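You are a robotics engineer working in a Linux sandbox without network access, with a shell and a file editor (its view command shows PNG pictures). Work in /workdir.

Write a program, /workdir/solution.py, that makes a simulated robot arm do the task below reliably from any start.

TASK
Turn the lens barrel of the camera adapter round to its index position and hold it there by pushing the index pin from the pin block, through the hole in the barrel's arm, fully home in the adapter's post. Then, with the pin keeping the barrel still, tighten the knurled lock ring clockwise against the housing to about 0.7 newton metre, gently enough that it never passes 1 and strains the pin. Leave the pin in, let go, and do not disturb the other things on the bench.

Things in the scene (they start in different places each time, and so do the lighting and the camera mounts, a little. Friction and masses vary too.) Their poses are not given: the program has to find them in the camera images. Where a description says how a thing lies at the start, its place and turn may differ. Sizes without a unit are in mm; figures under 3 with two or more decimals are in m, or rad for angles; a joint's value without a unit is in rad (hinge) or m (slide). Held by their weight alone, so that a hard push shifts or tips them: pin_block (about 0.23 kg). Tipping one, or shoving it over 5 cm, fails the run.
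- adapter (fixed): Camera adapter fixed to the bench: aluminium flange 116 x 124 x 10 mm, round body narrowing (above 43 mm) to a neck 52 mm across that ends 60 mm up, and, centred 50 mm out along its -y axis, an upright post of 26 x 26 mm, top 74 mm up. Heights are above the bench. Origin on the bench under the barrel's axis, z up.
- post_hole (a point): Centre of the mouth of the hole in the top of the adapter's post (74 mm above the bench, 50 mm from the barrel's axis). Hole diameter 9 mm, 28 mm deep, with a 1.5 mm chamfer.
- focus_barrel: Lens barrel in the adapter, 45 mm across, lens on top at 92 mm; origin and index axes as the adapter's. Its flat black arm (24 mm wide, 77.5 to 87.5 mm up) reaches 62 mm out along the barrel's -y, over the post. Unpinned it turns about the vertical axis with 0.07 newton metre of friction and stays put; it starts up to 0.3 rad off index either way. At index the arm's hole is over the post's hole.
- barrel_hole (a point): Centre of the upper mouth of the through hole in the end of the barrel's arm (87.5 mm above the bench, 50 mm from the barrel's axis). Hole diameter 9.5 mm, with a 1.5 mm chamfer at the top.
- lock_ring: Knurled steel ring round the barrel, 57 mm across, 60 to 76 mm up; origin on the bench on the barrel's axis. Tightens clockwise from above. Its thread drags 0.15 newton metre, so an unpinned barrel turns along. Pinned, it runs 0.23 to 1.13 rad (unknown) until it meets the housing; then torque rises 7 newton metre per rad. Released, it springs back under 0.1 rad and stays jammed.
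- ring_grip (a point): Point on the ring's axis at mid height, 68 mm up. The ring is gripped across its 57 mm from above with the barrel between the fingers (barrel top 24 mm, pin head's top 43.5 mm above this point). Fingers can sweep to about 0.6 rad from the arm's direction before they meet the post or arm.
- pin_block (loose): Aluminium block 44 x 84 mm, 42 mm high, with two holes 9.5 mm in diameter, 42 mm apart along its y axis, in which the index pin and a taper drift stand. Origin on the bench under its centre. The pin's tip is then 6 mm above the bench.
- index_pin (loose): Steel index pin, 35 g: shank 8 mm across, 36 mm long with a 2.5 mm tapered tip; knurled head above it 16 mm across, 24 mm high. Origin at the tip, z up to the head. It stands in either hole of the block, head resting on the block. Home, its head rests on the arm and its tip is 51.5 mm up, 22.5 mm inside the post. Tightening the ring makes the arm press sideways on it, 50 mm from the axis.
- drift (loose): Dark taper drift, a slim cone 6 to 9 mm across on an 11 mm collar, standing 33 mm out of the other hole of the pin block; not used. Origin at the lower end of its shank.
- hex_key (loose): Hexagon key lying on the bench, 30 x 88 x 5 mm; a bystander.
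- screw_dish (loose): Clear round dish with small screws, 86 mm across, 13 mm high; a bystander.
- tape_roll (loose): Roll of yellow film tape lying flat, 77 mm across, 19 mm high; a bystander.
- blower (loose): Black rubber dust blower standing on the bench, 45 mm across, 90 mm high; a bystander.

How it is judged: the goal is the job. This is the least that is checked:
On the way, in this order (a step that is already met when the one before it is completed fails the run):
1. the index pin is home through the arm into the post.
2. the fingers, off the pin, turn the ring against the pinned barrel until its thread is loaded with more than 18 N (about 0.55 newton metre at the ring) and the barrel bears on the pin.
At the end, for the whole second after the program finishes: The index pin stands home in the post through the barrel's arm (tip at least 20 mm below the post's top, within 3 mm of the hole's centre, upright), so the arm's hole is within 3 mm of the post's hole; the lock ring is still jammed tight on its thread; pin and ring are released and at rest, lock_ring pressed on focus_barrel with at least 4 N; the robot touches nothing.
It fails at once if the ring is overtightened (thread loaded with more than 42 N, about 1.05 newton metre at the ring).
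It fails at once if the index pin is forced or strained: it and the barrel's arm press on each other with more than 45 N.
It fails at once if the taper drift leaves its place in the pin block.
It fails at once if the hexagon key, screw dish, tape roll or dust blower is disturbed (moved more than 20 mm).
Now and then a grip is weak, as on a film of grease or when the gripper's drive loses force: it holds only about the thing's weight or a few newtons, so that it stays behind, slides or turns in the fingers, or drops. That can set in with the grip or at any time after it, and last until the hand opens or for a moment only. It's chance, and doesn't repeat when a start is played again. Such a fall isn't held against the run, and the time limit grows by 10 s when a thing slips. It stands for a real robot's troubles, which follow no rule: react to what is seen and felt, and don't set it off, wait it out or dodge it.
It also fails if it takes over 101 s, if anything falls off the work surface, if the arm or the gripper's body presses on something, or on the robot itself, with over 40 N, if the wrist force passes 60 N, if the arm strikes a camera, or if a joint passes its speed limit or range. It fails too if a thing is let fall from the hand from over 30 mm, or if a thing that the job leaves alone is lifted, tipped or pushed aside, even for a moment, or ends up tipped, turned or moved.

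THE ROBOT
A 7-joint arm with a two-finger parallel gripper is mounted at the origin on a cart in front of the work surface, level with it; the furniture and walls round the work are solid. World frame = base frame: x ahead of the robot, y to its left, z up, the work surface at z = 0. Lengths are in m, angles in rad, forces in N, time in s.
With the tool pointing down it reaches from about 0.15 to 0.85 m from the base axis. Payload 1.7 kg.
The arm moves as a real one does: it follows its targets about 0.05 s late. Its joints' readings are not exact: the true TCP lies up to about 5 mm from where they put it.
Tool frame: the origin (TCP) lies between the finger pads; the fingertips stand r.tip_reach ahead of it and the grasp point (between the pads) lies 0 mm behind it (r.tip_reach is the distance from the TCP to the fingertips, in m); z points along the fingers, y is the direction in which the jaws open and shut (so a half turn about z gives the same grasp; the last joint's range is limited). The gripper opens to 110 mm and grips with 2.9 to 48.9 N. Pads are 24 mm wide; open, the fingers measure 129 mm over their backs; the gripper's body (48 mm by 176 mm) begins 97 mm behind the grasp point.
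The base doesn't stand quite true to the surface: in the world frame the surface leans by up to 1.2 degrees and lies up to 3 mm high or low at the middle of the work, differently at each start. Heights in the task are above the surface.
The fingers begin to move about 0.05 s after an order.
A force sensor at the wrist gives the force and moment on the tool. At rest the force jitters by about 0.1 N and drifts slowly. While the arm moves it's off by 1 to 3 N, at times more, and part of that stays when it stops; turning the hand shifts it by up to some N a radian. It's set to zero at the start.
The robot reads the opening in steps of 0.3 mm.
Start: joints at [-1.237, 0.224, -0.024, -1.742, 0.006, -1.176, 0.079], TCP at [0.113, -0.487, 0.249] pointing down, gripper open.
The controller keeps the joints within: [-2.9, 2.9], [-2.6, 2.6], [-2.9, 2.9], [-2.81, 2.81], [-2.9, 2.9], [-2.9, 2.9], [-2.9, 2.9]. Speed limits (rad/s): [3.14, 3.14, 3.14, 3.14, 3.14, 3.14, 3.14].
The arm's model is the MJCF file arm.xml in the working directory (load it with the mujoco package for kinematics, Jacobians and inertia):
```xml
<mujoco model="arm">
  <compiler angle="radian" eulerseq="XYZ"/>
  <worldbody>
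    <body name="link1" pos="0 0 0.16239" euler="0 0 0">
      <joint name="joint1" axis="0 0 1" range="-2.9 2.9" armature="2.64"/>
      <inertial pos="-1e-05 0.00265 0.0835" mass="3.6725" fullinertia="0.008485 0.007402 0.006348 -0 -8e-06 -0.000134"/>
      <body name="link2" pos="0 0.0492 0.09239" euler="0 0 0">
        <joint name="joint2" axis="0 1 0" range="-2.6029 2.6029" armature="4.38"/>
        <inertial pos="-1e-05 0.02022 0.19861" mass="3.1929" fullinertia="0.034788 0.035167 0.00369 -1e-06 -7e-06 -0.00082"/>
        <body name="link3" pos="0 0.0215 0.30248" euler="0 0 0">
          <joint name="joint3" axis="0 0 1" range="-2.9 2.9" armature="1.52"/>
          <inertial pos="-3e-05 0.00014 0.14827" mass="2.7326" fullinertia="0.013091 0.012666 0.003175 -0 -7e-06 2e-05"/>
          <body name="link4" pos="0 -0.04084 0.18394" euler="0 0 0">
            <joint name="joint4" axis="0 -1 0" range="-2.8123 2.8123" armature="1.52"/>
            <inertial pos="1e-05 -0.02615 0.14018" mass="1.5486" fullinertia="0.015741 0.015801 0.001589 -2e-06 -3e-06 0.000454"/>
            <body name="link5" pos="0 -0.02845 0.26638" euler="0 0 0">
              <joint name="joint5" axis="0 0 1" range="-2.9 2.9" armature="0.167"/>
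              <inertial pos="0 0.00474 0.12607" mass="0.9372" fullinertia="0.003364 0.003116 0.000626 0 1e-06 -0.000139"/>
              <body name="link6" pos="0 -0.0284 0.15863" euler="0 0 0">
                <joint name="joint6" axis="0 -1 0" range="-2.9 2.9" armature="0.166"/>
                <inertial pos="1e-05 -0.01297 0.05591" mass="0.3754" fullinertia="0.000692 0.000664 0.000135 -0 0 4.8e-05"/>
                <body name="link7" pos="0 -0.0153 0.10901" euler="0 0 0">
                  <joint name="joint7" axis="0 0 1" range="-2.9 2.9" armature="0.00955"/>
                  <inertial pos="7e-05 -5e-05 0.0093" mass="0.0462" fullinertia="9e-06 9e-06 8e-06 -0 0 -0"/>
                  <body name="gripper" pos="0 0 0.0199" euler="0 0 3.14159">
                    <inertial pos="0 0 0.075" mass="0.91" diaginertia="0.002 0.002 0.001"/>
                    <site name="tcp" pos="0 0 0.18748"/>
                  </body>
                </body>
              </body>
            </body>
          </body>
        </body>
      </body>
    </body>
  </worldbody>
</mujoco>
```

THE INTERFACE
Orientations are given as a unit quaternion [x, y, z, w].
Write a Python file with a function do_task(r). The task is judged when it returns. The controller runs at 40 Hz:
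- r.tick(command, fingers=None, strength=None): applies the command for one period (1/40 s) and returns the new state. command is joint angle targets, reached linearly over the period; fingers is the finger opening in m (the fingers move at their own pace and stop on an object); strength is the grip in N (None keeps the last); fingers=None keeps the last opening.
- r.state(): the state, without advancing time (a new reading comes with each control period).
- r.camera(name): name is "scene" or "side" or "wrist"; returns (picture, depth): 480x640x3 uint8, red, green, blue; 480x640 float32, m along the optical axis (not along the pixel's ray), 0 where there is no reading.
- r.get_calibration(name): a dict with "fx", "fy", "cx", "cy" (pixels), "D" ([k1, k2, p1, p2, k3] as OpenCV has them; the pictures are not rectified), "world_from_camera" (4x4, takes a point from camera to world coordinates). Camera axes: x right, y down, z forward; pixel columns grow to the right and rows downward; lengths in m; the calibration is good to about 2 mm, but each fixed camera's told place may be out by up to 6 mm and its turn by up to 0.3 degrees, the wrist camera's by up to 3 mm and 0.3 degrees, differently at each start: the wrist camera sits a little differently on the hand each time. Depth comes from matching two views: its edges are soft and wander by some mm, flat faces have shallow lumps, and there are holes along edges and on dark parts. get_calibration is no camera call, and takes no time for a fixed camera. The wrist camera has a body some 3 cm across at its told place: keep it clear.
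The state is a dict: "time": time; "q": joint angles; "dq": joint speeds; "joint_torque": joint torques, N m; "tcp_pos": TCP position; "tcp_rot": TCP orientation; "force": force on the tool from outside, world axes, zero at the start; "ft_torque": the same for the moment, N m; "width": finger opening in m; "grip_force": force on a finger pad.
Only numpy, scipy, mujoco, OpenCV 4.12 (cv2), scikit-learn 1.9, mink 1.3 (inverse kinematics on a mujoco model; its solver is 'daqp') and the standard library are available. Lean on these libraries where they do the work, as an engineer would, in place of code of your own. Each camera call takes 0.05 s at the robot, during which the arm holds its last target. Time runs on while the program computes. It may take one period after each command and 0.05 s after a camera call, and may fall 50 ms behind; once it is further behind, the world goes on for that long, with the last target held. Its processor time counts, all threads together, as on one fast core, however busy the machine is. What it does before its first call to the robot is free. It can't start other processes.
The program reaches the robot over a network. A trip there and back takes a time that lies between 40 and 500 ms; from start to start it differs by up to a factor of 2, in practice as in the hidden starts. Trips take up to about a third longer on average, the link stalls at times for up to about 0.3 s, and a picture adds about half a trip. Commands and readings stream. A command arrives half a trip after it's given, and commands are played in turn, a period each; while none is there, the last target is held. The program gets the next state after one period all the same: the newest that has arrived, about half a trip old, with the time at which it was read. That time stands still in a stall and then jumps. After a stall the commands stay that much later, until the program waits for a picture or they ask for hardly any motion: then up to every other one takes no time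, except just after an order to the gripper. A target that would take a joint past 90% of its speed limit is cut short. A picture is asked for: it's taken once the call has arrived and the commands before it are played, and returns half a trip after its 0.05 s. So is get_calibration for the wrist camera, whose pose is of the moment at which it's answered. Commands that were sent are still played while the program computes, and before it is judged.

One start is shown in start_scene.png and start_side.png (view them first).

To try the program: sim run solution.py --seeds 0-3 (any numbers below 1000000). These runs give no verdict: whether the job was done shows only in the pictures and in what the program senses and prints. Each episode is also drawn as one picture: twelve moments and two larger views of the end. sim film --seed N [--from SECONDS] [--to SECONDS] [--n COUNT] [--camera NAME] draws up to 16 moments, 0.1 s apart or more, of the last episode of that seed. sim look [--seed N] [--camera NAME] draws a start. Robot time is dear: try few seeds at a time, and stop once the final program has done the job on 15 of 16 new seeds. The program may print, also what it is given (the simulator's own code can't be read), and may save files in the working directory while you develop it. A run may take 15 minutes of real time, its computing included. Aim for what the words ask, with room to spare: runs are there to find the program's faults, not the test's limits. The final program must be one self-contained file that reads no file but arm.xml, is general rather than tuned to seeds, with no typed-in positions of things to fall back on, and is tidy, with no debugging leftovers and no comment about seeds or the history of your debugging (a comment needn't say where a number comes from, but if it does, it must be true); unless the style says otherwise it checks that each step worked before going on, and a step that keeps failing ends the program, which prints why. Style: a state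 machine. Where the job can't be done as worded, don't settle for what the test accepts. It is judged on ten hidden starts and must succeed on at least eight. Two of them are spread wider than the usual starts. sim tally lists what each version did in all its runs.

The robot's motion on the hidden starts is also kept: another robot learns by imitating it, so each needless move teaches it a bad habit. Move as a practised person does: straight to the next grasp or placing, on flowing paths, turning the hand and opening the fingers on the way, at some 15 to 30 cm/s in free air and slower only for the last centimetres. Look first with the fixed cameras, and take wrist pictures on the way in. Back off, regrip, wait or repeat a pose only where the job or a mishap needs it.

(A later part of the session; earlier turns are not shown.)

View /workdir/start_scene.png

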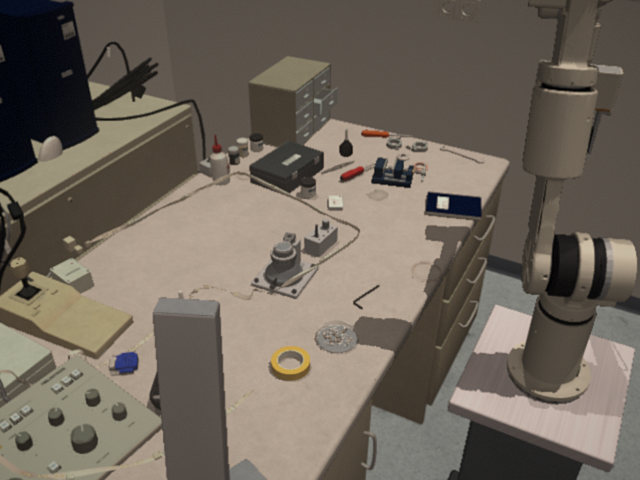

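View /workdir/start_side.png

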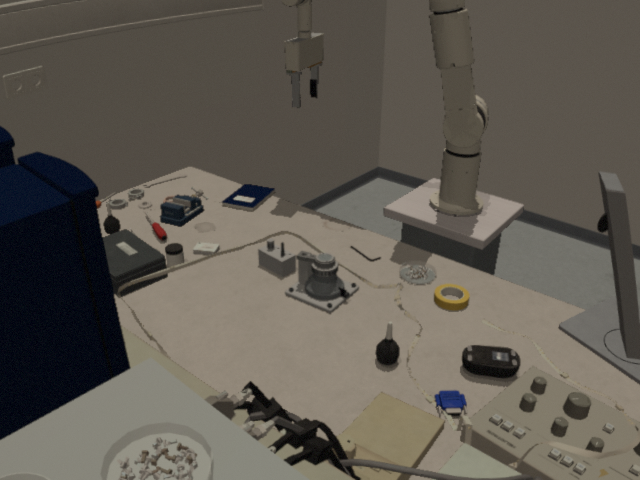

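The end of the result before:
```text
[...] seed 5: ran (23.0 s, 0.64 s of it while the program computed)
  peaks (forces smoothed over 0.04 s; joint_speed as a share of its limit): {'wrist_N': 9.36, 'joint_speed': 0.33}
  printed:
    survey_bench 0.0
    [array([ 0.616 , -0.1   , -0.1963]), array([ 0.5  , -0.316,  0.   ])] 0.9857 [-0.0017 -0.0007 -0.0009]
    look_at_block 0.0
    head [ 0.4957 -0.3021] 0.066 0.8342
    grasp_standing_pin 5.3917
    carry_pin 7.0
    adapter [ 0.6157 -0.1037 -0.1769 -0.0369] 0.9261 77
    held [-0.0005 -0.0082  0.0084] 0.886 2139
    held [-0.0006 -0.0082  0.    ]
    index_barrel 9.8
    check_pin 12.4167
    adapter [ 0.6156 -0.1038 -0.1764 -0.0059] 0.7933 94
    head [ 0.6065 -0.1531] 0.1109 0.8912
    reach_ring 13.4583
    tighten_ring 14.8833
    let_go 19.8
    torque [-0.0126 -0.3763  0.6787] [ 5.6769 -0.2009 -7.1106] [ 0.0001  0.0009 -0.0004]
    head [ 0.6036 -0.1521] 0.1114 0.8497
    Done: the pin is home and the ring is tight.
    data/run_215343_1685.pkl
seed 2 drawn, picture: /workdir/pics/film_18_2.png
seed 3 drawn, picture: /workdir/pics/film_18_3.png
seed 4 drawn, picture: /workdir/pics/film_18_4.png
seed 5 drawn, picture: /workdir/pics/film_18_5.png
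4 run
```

```bash
cd /workdir; python dev/show.py data/run_215344_1687.pkl
```

View /workdir/pics/a.png

```bash
cd /workdir; sim film --seed 3 --from 15.5 --to 22 --n 12 --camera wrist
```

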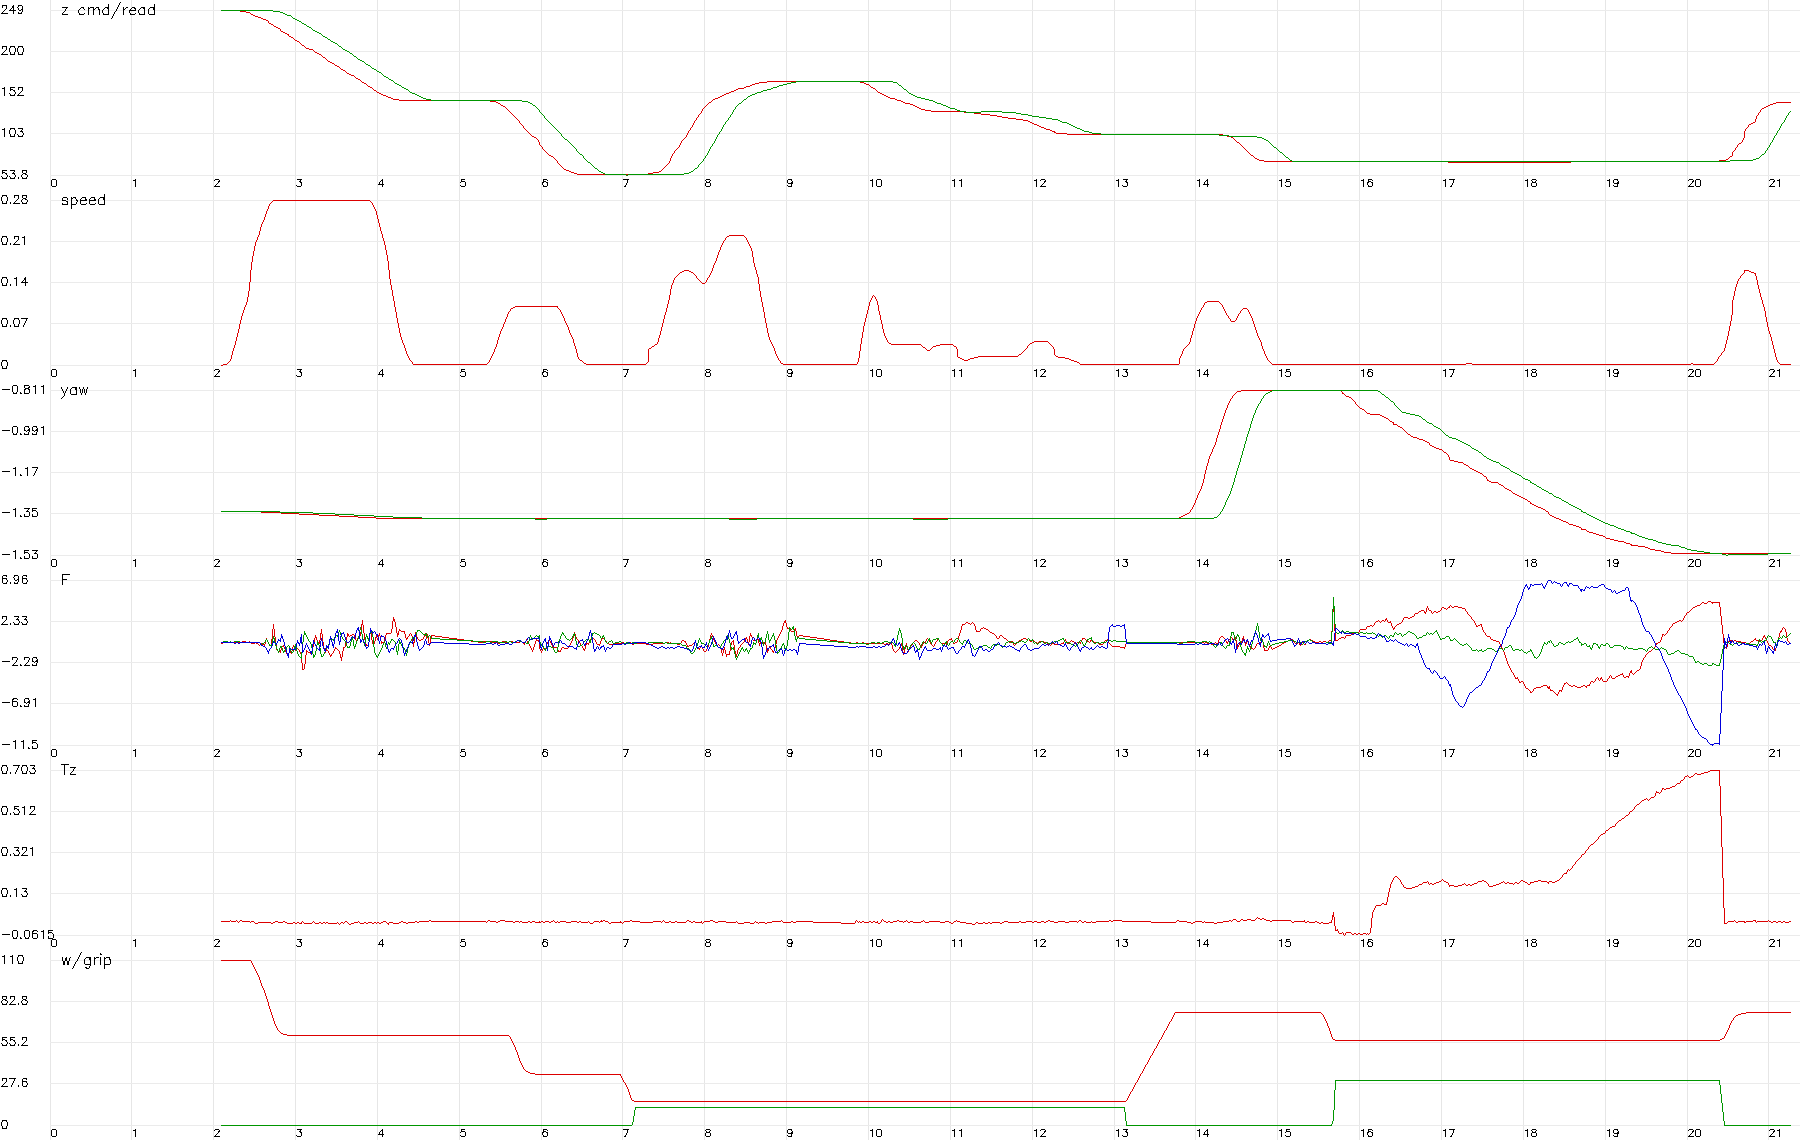

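```text
picture: /workdir/pics/part_0_3.png
```

View /workdir/pics/part_0_3.png

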